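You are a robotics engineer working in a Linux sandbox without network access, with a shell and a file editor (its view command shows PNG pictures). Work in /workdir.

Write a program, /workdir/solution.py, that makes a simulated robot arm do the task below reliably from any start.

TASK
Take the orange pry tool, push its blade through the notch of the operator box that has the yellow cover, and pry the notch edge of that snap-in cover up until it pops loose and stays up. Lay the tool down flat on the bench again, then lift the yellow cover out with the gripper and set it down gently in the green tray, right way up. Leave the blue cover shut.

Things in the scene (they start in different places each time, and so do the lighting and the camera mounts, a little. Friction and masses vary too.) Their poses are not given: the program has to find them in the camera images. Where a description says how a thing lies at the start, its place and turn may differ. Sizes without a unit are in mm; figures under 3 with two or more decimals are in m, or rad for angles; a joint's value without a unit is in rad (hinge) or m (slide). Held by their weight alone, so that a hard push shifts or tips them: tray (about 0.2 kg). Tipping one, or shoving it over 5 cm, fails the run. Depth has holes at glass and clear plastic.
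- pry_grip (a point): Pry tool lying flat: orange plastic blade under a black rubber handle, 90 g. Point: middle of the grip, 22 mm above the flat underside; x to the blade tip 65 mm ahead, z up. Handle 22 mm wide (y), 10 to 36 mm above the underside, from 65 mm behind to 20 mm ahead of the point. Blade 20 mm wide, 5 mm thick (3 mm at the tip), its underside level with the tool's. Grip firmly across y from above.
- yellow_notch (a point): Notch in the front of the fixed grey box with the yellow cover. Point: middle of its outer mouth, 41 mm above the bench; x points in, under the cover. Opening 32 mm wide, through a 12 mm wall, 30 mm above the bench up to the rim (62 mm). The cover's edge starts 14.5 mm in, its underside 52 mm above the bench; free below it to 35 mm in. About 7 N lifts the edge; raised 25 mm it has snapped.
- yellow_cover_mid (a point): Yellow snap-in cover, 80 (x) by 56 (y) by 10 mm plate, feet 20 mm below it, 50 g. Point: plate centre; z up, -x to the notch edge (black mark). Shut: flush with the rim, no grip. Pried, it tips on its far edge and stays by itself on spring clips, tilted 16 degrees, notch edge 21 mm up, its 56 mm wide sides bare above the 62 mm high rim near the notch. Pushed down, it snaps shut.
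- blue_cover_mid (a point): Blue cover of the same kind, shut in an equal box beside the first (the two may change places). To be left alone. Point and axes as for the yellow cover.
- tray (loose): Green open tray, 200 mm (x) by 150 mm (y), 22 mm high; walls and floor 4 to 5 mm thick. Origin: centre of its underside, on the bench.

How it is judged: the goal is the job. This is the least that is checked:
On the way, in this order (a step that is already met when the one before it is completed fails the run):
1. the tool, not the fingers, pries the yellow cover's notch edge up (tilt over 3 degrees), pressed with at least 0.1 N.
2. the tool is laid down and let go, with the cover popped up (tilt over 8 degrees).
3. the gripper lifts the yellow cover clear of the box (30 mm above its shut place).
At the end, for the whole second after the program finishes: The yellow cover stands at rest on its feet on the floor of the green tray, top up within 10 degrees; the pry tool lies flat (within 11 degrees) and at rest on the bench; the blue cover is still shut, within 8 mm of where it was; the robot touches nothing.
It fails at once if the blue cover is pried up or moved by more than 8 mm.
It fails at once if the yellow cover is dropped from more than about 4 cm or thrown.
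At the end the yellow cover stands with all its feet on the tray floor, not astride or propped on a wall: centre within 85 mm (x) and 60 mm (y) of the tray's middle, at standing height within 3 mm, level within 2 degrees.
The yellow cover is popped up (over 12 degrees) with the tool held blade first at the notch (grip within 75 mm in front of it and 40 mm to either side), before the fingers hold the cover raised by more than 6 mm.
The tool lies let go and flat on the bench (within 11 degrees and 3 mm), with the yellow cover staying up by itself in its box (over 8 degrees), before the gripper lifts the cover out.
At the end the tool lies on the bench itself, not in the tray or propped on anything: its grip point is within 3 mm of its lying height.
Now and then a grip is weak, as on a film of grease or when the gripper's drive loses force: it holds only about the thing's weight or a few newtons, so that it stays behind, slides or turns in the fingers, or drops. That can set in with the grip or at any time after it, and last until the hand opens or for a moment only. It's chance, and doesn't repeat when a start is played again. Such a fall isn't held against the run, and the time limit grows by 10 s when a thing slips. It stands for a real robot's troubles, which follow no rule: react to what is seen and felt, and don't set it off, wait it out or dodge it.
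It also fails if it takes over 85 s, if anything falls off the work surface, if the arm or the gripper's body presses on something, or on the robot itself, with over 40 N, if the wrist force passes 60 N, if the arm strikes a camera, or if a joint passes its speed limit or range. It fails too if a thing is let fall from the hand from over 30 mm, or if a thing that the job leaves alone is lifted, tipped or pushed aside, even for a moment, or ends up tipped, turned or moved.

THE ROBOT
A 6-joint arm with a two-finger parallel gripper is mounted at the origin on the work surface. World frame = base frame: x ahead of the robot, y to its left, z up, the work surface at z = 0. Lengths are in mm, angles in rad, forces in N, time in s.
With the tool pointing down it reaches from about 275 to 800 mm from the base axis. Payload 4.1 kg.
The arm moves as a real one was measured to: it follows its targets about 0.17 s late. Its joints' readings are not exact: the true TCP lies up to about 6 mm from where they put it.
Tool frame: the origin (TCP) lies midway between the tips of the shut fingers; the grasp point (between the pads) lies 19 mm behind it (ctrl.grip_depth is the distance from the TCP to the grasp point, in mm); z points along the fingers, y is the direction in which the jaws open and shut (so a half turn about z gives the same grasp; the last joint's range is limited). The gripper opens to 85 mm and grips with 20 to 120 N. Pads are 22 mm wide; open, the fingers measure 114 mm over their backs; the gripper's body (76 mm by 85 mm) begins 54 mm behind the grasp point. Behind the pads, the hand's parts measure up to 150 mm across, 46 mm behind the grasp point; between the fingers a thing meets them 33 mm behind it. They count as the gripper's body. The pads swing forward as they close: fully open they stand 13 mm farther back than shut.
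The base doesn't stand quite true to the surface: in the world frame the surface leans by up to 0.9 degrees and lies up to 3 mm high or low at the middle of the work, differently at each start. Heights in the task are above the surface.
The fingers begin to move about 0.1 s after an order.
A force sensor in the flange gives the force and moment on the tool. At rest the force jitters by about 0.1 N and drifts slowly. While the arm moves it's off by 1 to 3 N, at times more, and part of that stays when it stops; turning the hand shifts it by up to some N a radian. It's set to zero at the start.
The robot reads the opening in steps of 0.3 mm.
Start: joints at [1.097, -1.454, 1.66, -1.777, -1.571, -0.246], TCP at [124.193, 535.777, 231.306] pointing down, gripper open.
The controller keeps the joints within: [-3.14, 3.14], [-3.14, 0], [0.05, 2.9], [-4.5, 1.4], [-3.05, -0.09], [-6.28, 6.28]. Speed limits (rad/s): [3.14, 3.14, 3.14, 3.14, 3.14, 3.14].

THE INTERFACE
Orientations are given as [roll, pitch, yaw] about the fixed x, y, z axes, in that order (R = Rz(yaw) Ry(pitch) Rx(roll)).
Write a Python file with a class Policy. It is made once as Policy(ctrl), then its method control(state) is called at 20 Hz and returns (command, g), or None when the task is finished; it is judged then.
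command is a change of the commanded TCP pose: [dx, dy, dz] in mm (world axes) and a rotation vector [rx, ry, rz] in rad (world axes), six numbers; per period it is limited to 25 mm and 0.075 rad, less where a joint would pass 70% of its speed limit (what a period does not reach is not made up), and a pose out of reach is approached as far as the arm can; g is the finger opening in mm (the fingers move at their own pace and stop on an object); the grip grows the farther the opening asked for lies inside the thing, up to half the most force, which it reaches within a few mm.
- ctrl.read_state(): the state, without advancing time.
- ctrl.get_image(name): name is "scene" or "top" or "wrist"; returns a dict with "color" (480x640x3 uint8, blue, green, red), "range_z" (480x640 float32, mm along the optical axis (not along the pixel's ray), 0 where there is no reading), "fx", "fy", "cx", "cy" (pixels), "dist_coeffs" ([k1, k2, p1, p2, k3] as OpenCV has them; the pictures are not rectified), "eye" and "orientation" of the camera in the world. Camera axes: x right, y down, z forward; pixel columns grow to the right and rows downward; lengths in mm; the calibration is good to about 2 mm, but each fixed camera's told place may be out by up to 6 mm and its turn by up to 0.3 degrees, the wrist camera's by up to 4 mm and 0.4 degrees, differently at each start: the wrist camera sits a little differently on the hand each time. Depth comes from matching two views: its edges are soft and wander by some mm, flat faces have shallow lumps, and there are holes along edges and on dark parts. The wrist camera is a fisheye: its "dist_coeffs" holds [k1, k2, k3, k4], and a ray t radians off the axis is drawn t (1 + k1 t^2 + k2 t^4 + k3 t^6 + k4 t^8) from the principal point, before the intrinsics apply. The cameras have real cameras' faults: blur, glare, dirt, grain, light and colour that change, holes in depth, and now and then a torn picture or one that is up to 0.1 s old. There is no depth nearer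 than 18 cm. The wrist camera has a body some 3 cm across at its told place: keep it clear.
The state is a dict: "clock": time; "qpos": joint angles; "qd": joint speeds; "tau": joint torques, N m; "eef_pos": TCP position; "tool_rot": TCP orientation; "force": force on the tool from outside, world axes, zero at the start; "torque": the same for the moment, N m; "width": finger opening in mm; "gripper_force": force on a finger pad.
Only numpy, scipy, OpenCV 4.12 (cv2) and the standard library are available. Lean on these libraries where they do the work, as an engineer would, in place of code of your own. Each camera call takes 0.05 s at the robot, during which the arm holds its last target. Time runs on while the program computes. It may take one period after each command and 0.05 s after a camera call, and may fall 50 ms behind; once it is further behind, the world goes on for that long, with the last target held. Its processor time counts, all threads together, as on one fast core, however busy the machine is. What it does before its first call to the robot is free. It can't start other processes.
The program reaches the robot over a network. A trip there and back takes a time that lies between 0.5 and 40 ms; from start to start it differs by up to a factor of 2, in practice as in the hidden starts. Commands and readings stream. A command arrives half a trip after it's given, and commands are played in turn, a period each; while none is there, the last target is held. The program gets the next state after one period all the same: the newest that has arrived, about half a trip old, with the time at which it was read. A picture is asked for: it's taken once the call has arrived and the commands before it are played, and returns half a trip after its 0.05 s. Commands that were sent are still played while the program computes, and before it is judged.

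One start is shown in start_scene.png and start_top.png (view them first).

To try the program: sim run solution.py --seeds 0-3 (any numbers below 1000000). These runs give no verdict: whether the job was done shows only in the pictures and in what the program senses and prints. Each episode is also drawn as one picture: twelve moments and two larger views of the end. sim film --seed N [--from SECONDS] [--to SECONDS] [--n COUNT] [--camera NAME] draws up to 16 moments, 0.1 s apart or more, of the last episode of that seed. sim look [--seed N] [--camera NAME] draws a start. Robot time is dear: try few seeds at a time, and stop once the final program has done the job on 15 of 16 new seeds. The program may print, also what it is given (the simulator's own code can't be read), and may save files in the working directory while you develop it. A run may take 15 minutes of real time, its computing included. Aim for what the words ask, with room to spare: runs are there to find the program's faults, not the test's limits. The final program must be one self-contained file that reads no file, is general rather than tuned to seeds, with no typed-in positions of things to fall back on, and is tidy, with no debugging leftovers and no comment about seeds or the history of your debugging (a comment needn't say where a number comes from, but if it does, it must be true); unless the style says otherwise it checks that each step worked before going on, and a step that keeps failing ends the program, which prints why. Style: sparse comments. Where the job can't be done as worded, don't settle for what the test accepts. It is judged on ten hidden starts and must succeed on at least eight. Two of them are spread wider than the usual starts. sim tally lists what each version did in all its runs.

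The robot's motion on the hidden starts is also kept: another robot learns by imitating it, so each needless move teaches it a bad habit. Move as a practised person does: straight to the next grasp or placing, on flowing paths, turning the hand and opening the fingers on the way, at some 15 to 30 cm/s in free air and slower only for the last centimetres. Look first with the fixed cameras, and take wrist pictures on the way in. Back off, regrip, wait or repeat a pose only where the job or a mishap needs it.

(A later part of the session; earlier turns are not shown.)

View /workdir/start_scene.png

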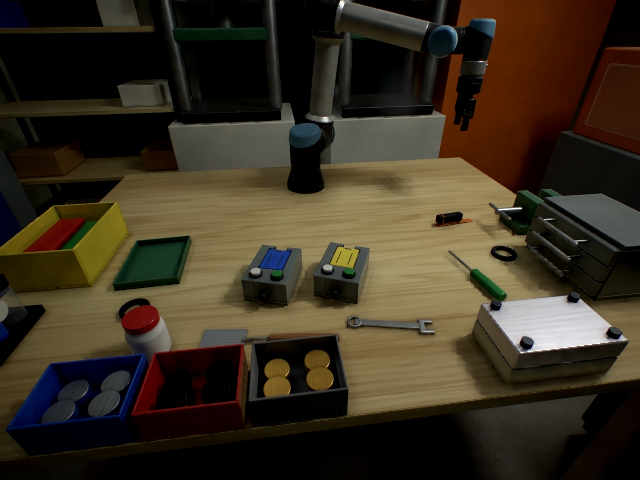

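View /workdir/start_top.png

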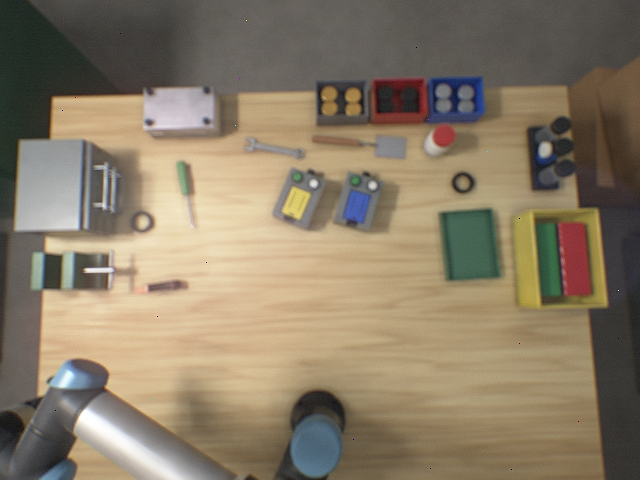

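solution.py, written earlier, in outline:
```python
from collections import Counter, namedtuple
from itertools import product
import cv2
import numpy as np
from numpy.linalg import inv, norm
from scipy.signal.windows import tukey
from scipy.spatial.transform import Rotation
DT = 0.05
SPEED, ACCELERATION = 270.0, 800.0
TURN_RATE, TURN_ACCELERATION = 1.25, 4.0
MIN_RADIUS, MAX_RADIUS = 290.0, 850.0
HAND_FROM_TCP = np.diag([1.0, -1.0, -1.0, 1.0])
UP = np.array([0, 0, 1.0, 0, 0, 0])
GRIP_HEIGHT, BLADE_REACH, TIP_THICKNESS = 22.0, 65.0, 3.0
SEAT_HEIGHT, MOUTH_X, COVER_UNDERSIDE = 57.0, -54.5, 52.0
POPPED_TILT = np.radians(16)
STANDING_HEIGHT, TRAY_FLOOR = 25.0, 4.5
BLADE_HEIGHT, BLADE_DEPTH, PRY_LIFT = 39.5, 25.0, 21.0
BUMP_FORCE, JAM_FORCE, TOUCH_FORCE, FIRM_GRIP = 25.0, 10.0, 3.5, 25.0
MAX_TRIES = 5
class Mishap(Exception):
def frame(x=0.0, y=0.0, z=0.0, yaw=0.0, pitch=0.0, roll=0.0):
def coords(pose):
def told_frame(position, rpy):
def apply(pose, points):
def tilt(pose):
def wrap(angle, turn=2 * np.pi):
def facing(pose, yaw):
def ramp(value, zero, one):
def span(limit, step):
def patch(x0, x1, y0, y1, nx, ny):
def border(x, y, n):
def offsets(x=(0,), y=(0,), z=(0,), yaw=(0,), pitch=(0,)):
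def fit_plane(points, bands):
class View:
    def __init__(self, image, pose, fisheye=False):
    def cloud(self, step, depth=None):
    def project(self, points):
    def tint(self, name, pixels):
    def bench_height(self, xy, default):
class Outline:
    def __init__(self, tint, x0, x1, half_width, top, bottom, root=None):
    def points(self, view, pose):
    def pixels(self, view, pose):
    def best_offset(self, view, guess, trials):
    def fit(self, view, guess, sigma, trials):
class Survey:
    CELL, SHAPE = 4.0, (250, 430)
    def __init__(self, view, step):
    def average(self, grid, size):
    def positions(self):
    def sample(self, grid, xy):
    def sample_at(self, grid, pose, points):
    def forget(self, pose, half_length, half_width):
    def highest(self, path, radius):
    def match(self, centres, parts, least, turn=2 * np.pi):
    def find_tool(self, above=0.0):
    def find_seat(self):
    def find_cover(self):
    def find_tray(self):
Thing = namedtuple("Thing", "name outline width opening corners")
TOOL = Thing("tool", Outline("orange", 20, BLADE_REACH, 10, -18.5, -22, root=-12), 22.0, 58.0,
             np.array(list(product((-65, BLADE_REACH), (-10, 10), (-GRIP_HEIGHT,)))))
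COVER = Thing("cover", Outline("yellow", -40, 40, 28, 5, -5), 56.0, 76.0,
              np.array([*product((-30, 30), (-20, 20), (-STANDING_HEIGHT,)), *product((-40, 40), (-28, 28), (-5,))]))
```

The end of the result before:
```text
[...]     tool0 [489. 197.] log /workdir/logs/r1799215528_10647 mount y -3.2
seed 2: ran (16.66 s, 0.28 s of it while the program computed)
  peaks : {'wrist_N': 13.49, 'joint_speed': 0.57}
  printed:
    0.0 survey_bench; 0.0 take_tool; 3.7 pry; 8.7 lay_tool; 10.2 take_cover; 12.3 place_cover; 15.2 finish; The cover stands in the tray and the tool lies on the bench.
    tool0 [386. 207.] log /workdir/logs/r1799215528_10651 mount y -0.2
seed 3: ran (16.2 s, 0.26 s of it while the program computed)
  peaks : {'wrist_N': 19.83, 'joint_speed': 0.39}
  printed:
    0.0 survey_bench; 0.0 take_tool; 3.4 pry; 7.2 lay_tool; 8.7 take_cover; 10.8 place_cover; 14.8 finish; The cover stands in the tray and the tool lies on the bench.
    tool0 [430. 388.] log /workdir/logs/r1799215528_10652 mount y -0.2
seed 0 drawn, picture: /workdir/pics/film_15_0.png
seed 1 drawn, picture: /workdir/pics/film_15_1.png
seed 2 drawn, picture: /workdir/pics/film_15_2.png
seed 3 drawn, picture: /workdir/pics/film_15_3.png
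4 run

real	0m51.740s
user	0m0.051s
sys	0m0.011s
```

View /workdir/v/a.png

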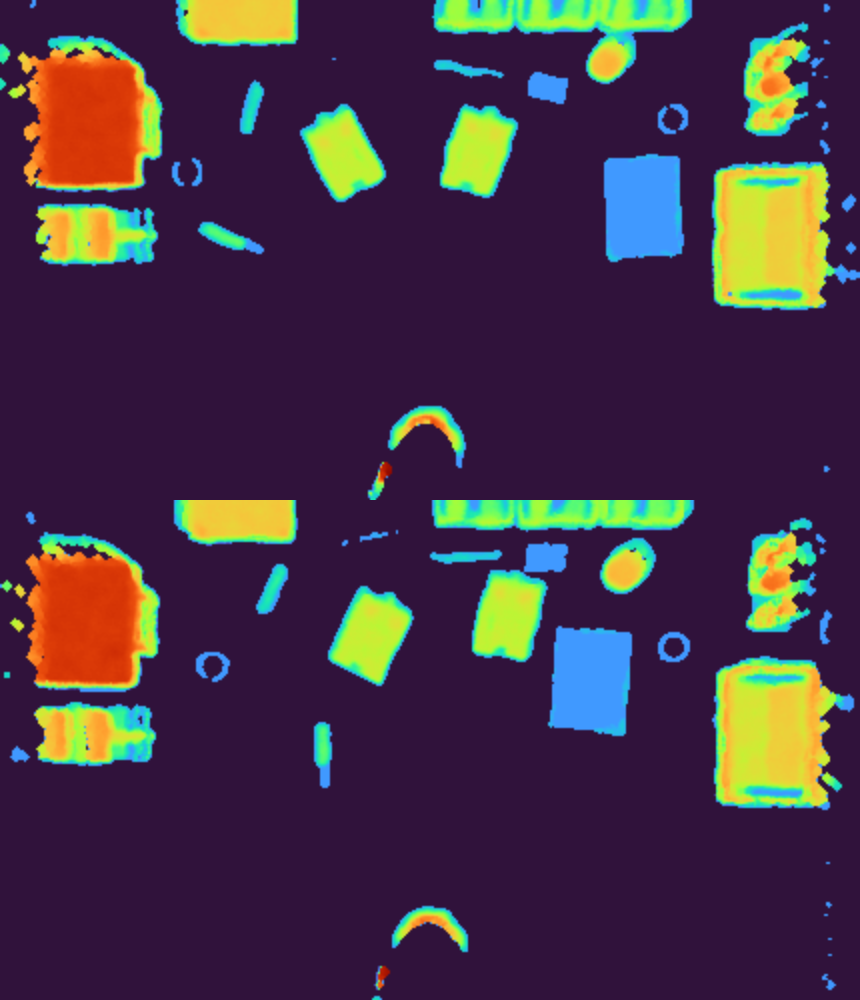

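```bash
cd /workdir; cat > plot.py <<'E'
import pickle,sys,cv2,numpy as np,glob
rows=[]
for d in sys.argv[1:]:
    d=glob.glob('logs/*'+d)[0]
    log,ev,_=pickle.load(open(d+'/log.pkl','rb')); log=log[1:]
    t=np.array([l['clock'] for l in log]); P=np.array([l['pose'] for l in log]); P[:,3]=np.unwrap(P[:,3])
    v=np.gradient(P,t,axis=0); W=1800; H=380; im=np.full((H,W,3),255,np.uint8); sx=W/max(18,t[-1])
    def pl(y,c): cv2.polylines(im,[np.c_[t*sx,H-30-y].astype(np.int32)],False,c,1,cv2.LINE_AA)
    for k in range(int(t[-1])+1): cv2.line(im,(int(k*sx),0),(int(k*sx),H),(230,230,230)); cv2.putText(im,str(k),(int(k*sx),H-5),0,.4,(0,0,0))
    for y in (0,100,200,300): cv2.line(im,(0,H-30-y),(W,H-30-y),(220,220,220))
    pl(np.linalg.norm(v[:,:3],axis=1),(0,0,0)); pl(P[:,2],(255,0,0)); pl(abs(v[:,3])*100,(0,160,0)); pl(np.array([np.linalg.norm(l['load']) for l in log])*10,(0,0,255)); pl(np.array([l['width'] for l in log]),(200,0,200)); pl(np.array([l['gripper_force'] for l in log]),(0,180,220))
    for f in sorted(glob.glob(d+'/p*')):
        for p in pickle.load(open(f,'rb')): cv2.circle(im,(int(p[2]['clock']*sx),10),4,(0,0,0),-1)
    last=''
    for l in log:
        if l['tag']!=last: last=l['tag']; cv2.putText(im,last,(int(l['clock']*sx),35),0,.5,(0,0,0))
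    rows.append(im)
cv2.imwrite('v/b.png',np.vstack(rows))
E
cat > fits.py <<'E'
from solution import *
import pickle,sys,glob
np.set_printoptions(precision=1,suppress=True,linewidth=200)
d=glob.glob('logs/*'+sys.argv[1])[0]
log,ev,bench=pickle.load(open(d+'/log.pkl','rb')); pics=[p for f in sorted(glob.glob(d+'/p*')) for p in pickle.load(open(f,'rb'))]
ims={i:p[1]['color'].copy() for i,p in enumerate(pics)}
deg=np.array([1,1,1,57.3,57.3,57.3])
for i,tint,shut,pose,hand,guess,sigma,trials,r in ev:
    O=TOOL.outline if tint=='orange' else SHUT_COVER if shut else COVER.outline
    print(i,'%.2f'%pics[i][2]['clock'],pics[i][0][:-6],tint,None if r is None else 'd %s  abs %s  hand %s'%(coords(inv(guess)@r)*deg,coords(r)*deg,coords(inv(hand)@r)*deg))
    v=View(pics[i][1],pose,True)
    for p in O.pixels(v,guess if r is None else r): cv2.circle(ims[i],tuple(np.rint(p).astype(int)),1,(0,0,255) if r is None else (255,255,0),-1)
T=[]
for i,im in ims.items():
    if i<3: continue
    im=im[0:400,130:530].copy() if 'top' not in pics[i][0] else cv2.resize(im[60:420,140:500],(400,400)); cv2.putText(im,'%d %s %.1f'%(i,pics[i][0],pics[i][2]['clock']),(5,390),0,0.55,(255,255,0),2); T.append(im)
T=T[:25]
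while len(T)%5: T.append(T[0]*0)
cv2.imwrite('v/a.png',np.vstack([np.hstack(T[i:i+5]) for i in range(0,len(T),5)]))
E
python3 plot.py 10648 10647 10651 10652; for k in 10647 10651 10652 10648; do python3 fits.py $k; echo; done
```

View /workdir/v/b.png

View /workdir/v/a.png

View /workdir/pics/film_15_0.png

```text
4 2.80 take_tool orange d [-13.6   1.3   0.1   0.2  -0.   -0. ]  abs [488.7 197.3  22.7 115.6  -0.   -0. ]  hand [-14.9   0.8 -43.4   0.3  -0.   -0. ]
5 3.92 take_tool orange d [-1.   3.  -0.1  0.6 -3.3 -0.1]  abs [486.4 195.1  22.6 116.2  -3.3  -0.1]  hand [-0.9  3.2 12.7  0.6 -3.3 -0. ]
6 6.08 pry yellow d [-1.4  2.8 -0.1 -1.7 -0.2 -0. ]  abs [672.4 126.7  58.4   0.6  -0.2  -0. ]  hand [153.5   1.6   9.3  -1.9  -0.2  -0. ]
6 6.08 pry orange d [-0.5 -0.1 -0.1  0.  -2.2 -0.1]  abs [518.7 118.1  61.8   3.2  -2.2  -0.1]  hand [-0.4 -0.1 12.6  0.6 -2.3 -0.1]
7 8.30 lay_tool yellow d [-0.4  0.6 -0.4  0.1  0.5 -0.4]  abs [674.9 127.3  68.1   0.7  16.3  -0.4]  hand [119.2   1.8 -12.4   0.7  16.5  -0.4]
7 8.30 lay_tool orange d [-1.  -0.1 -1.1  0.1 -4.1 -0.1]  abs [554.6 125.4  91.8   0.7  -4.2  -0.1]  hand [-1.  -0.1 11.7  0.7 -4.1 -0.1]
8 9.42 lay_tool orange d [ 0.4  0.2  0.6 -0.3 -0.5 -0.1]  abs [521.2 125.3  24.1   0.3  -0.5  -0.1]  hand [ 0.5  0.2 13.1  0.3 -0.5 -0.1]
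9 10.78 take_cover yellow d [-0.5  0.5 -0.2  0.2 -0.7 -0. ]  abs [674.9 127.3  68.3   0.9  15.1   0. ]  hand [20.2  0.6 -8.5  0.3 15.1  0. ]
10 11.90 place_cover yellow d [ 0.2  0.   0.   0.2 -1.9 -0. ]  abs [672.  115.6 105.2   1.4  12.8   0.1]  hand [19.4  0.1  3.   0.2 13.2  0.1]
11 13.82 place_cover yellow d [ 0.3  0.2  0.8 -0.1  0.6  0.2]  abs [ 548.2 -333.5   65.4   10.4    0.9    0.2]  hand [19.9  0.3  3.8  0.1 13.8  0.2]
12 15.58 place_cover yellow d [-0.4  0.2 -0.4 -0.2 -0.3 -0.3]  abs [ 545.3 -341.7   32.6   10.6   -0.3   -0.3]  hand [ 17.4   0.7 -59.7  -0.2   0.   -0.3]

4 2.56 take_tool orange d [ 1.5  1.4  0.1  0.5 -0.  -0. ]  abs [ 385.6  206.6   28.2 -178.8   -0.    -0. ]  hand [  0.8   2.7 -37.9   0.9  -0.   -0. ]
5 3.67 take_tool orange d [ 1.5  0.1  4.9 -0.1  5.4 -0.1]  abs [ 384.1  206.4   33.1 -178.9    5.3   -0.1]  hand [ 1.6  0.2 17.7 -0.1  5.3 -0.1]
6 6.92 pry yellow d [-10.1  -3.2   0.2  -0.7  -0.1   0. ]  abs [ 630.  -152.7   63.4  -12.4   -0.1    0. ]  hand [145.3  -6.7   8.8  -1.6  -0.2   0. ]
6 6.92 pry orange d [-0.4  0.1  1.2  0.1 -1.5 -0.1]  abs [ 488.2 -118.9   68.7  -10.8   -1.5   -0.1]  hand [-0.2  0.1 14.  -0.  -1.6 -0.1]
7 9.14 lay_tool yellow d [-0.2  0.4 -0.5  0.1  0.5 -0.5]  abs [ 632.6 -152.9   73.   -12.3   16.4   -0.4]  hand [119.6   0.2 -12.4  -0.   16.5  -0.4]
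7 9.14 lay_tool orange d [-0.5  0.1  1.3  0.1 -2.2 -0.1]  abs [ 515.4 -127.6   99.3  -12.2   -2.3   -0.1]  hand [-0.3  0.1 14.1  0.  -2.2 -0.1]
8 10.25 lay_tool orange d [ 0.  -0.3  0.7  0.2 -0.5 -0. ]  abs [ 481.9 -120.6   28.9  -12.1   -0.5   -0. ]  hand [ 0.2 -0.3 13.3  0.1 -0.6 -0. ]
9 11.61 take_cover yellow d [ 0.   0.9 -0.6  0.3 -0.8 -0.1]  abs [ 632.9 -152.4   72.9  -12.1   15.1   -0. ]  hand [20.6  1.  -8.6  0.3 15.1 -0. ]
10 12.72 place_cover yellow d [-0.3  0.2  0.7 -0.  -1.   0.1]  abs [ 627.4 -161.5  109.3  -11.5   13.3    0.1]  hand [19.2  0.2  3.5  0.  14.1  0.1]
11 13.58 place_cover yellow d [ 0.2 -0.   0.5  0.1 -1.4  0.5]  abs [ 533.2 -315.9   83.9   -3.8   -0.4    0.6]  hand [19.5  0.2  4.   0.1 12.8  0.6]
12 15.24 place_cover yellow d [-1.  -0.5  0.  -0.9 -0.2  0.2]  abs [ 524.8 -326.6   35.7   -4.2   -0.2    0.2]  hand [ 16.4  -0.1 -60.8  -0.9   0.1   0.2]

4 2.23 take_tool orange d [ 1.7 -3.3  0.1  0.2 -0.  -0. ]  abs [430.1 388.4  23.8 119.5  -0.   -0. ]  hand [  0.5  -4.  -42.3   0.4  -0.   -0. ]
5 3.35 take_tool orange d [-0.8  0.  -0.1  0.7 -3.  -0.1]  abs [430.5 387.7  23.7 120.1  -3.   -0.1]  hand [-0.8  0.2 12.7  0.7 -3.  -0. ]
6 5.36 pry yellow d [-2.2 -0.3  0.3 -1.2 -0.1  0. ]  abs [616.8 139.9  57.6  19.7  -0.1   0. ]  hand [151.9  -2.5   7.2  -1.2  -0.1   0. ]
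6 5.36 pry orange d [-0.3  0.3  2.9 -0.1 -2.9 -0.1]  abs [473.6  88.3  66.   21.4  -2.9  -0.1]  hand [-0.3  0.3 15.6  0.5 -2.9 -0.1]
7 7.57 lay_tool yellow d [ 1.6  0.4 -1.2 -0.   2.8 -0.3]  abs [620.6 141.7  66.   19.7  18.7  -0.3]  hand [120.9   1.9 -13.7   0.7  18.8  -0.3]
7 7.57 lay_tool orange d [-1.7  0.2  1.2  0.4 -6.7 -0.1]  abs [505.2 100.2  93.4  20.1  -6.8  -0.1]  hand [-1.7  0.2 13.9  1.1 -6.7 -0.1]
8 8.73 lay_tool orange d [ 0.1  0.1  0.7 -0.3 -0.6 -0. ]  abs [474.2  89.   23.   19.4  -0.6  -0. ]  hand [ 0.1  0.1 13.7  0.4 -0.6 -0. ]
9 10.09 take_cover yellow d [-1.2  0.6  0.3  0.4 -0.6  0.1]  abs [618.4 141.2  68.2  20.   15.3   0.2]  hand [19.6  0.7 -7.3  0.4 15.3  0.2]
10 11.20 place_cover yellow d [-0.1  0.3 -2.9  0.1  3.7  0.5]  abs [612.4 130.3 100.9  19.9  18.6   0.7]  hand [18.4  0.5  1.3  0.1 19.   0.7]
11 13.02 place_cover yellow d [-0.   0.   0.3 -0.1 -0.7  0.1]  abs [ 425.9 -269.3   64.     9.6   -0.4    0.1]  hand [18.4  0.5  1.5  0.  18.2  0.7]
12 14.78 place_cover yellow d [-0.2  0.3  0.6 -0.4 -0.2  0.1]  abs [ 421.9 -276.5   28.9    9.    -0.2    0.1]  hand [ 16.1   1.  -59.8  -0.7   0.3   0.1]

4 3.58 take_tool orange d [ 1.1 -6.   0.1  1.  -0.  -0. ]  abs [ 414.   391.4   21.  -109.9   -0.    -0. ]  hand [  1.3  -4.9 -50.6   0.2  -0.   -0. ]
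5 4.73 take_tool orange d [ 0.4 -0.5  3.7  0.4  0.  -0.1]  abs [ 413.4  391.2   24.7 -109.5   -0.    -0.1]  hand [ 0.6 -0.6 16.5  0.4  0.  -0.1]
6 6.94 pry yellow d [ 0.3 -3.4  0.3 -0.9 -0.2  0. ]  abs [564.7 -90.1  56.4 -18.3  -0.2   0. ]  hand [153.2  -2.8   9.   -0.1  -0.2   0. ]
6 6.94 pry orange d [-0.8  0.1  1.5 -0.1 -2.6 -0. ]  abs [419.4 -39.3  61.8 -18.   -2.6  -0. ]  hand [-0.7  0.1 14.2  0.2 -2.6 -0. ]
7 9.11 lay_tool yellow d [-0.4  0.2  0.1  0.   0.1 -0.1]  abs [567.3 -90.7  66.7 -18.3  16.   -0.1]  hand [119.5   1.  -11.8   0.4  16.1  -0.1]
7 9.11 lay_tool orange d [ 1.7  0.4  7.3 -0.8  7.2 -0. ]  abs [455.5 -53.5  98.3 -19.2   7.1  -0. ]  hand [ 1.8  0.4 20.1 -0.5  7.2 -0. ]
8 9.11 lay_tool orange d [-0.3  0.   2.   0.1 -4.  -0.1]  abs [448.8 -51.3  96.6 -19.1   3.    0. ]  hand [ 1.3  0.5 18.4 -0.4  3.2  0. ]
9 10.07 lay_tool orange d [-1.2 -0.6  0.5  0.9 -0.6 -0.1]  abs [426.8 -44.6  21.6 -18.2  -0.6  -0.1]  hand [-0.4 -0.2 11.1  0.5  6.2  0.1]
10 11.39 take_cover yellow d [-0.6  0.1  0.3  0.  -0.5 -0. ]  abs [567.1 -90.7  66.9 -18.3  15.4  -0. ]  hand [20.1  0.2 -7.5  0.  15.4 -0. ]
11 12.50 place_cover yellow d [ 0.1  0.   0.5  0.4 -1.6  0.2]  abs [ 564.7 -101.8  103.2  -17.2   13.2    0.3]  hand [19.5  0.1  4.5  0.4 13.8  0.3]
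12 13.91 place_cover yellow d [ 0.3  0.3  0.9 -0.2  0.1  0.2]  abs [ 481.2 -417.5   67.2    1.1    0.7    0.3]  hand [19.9  0.3  5.2  0.1 13.9  0.5]
13 15.57 place_cover yellow d [-0.3 -0.  -0.  -0.4  0.2  0.5]  abs [ 476.9 -430.6   29.6    1.8    0.2    0.5]  hand [ 17.1   0.5 -59.3  -0.4   0.5   0.6]
```

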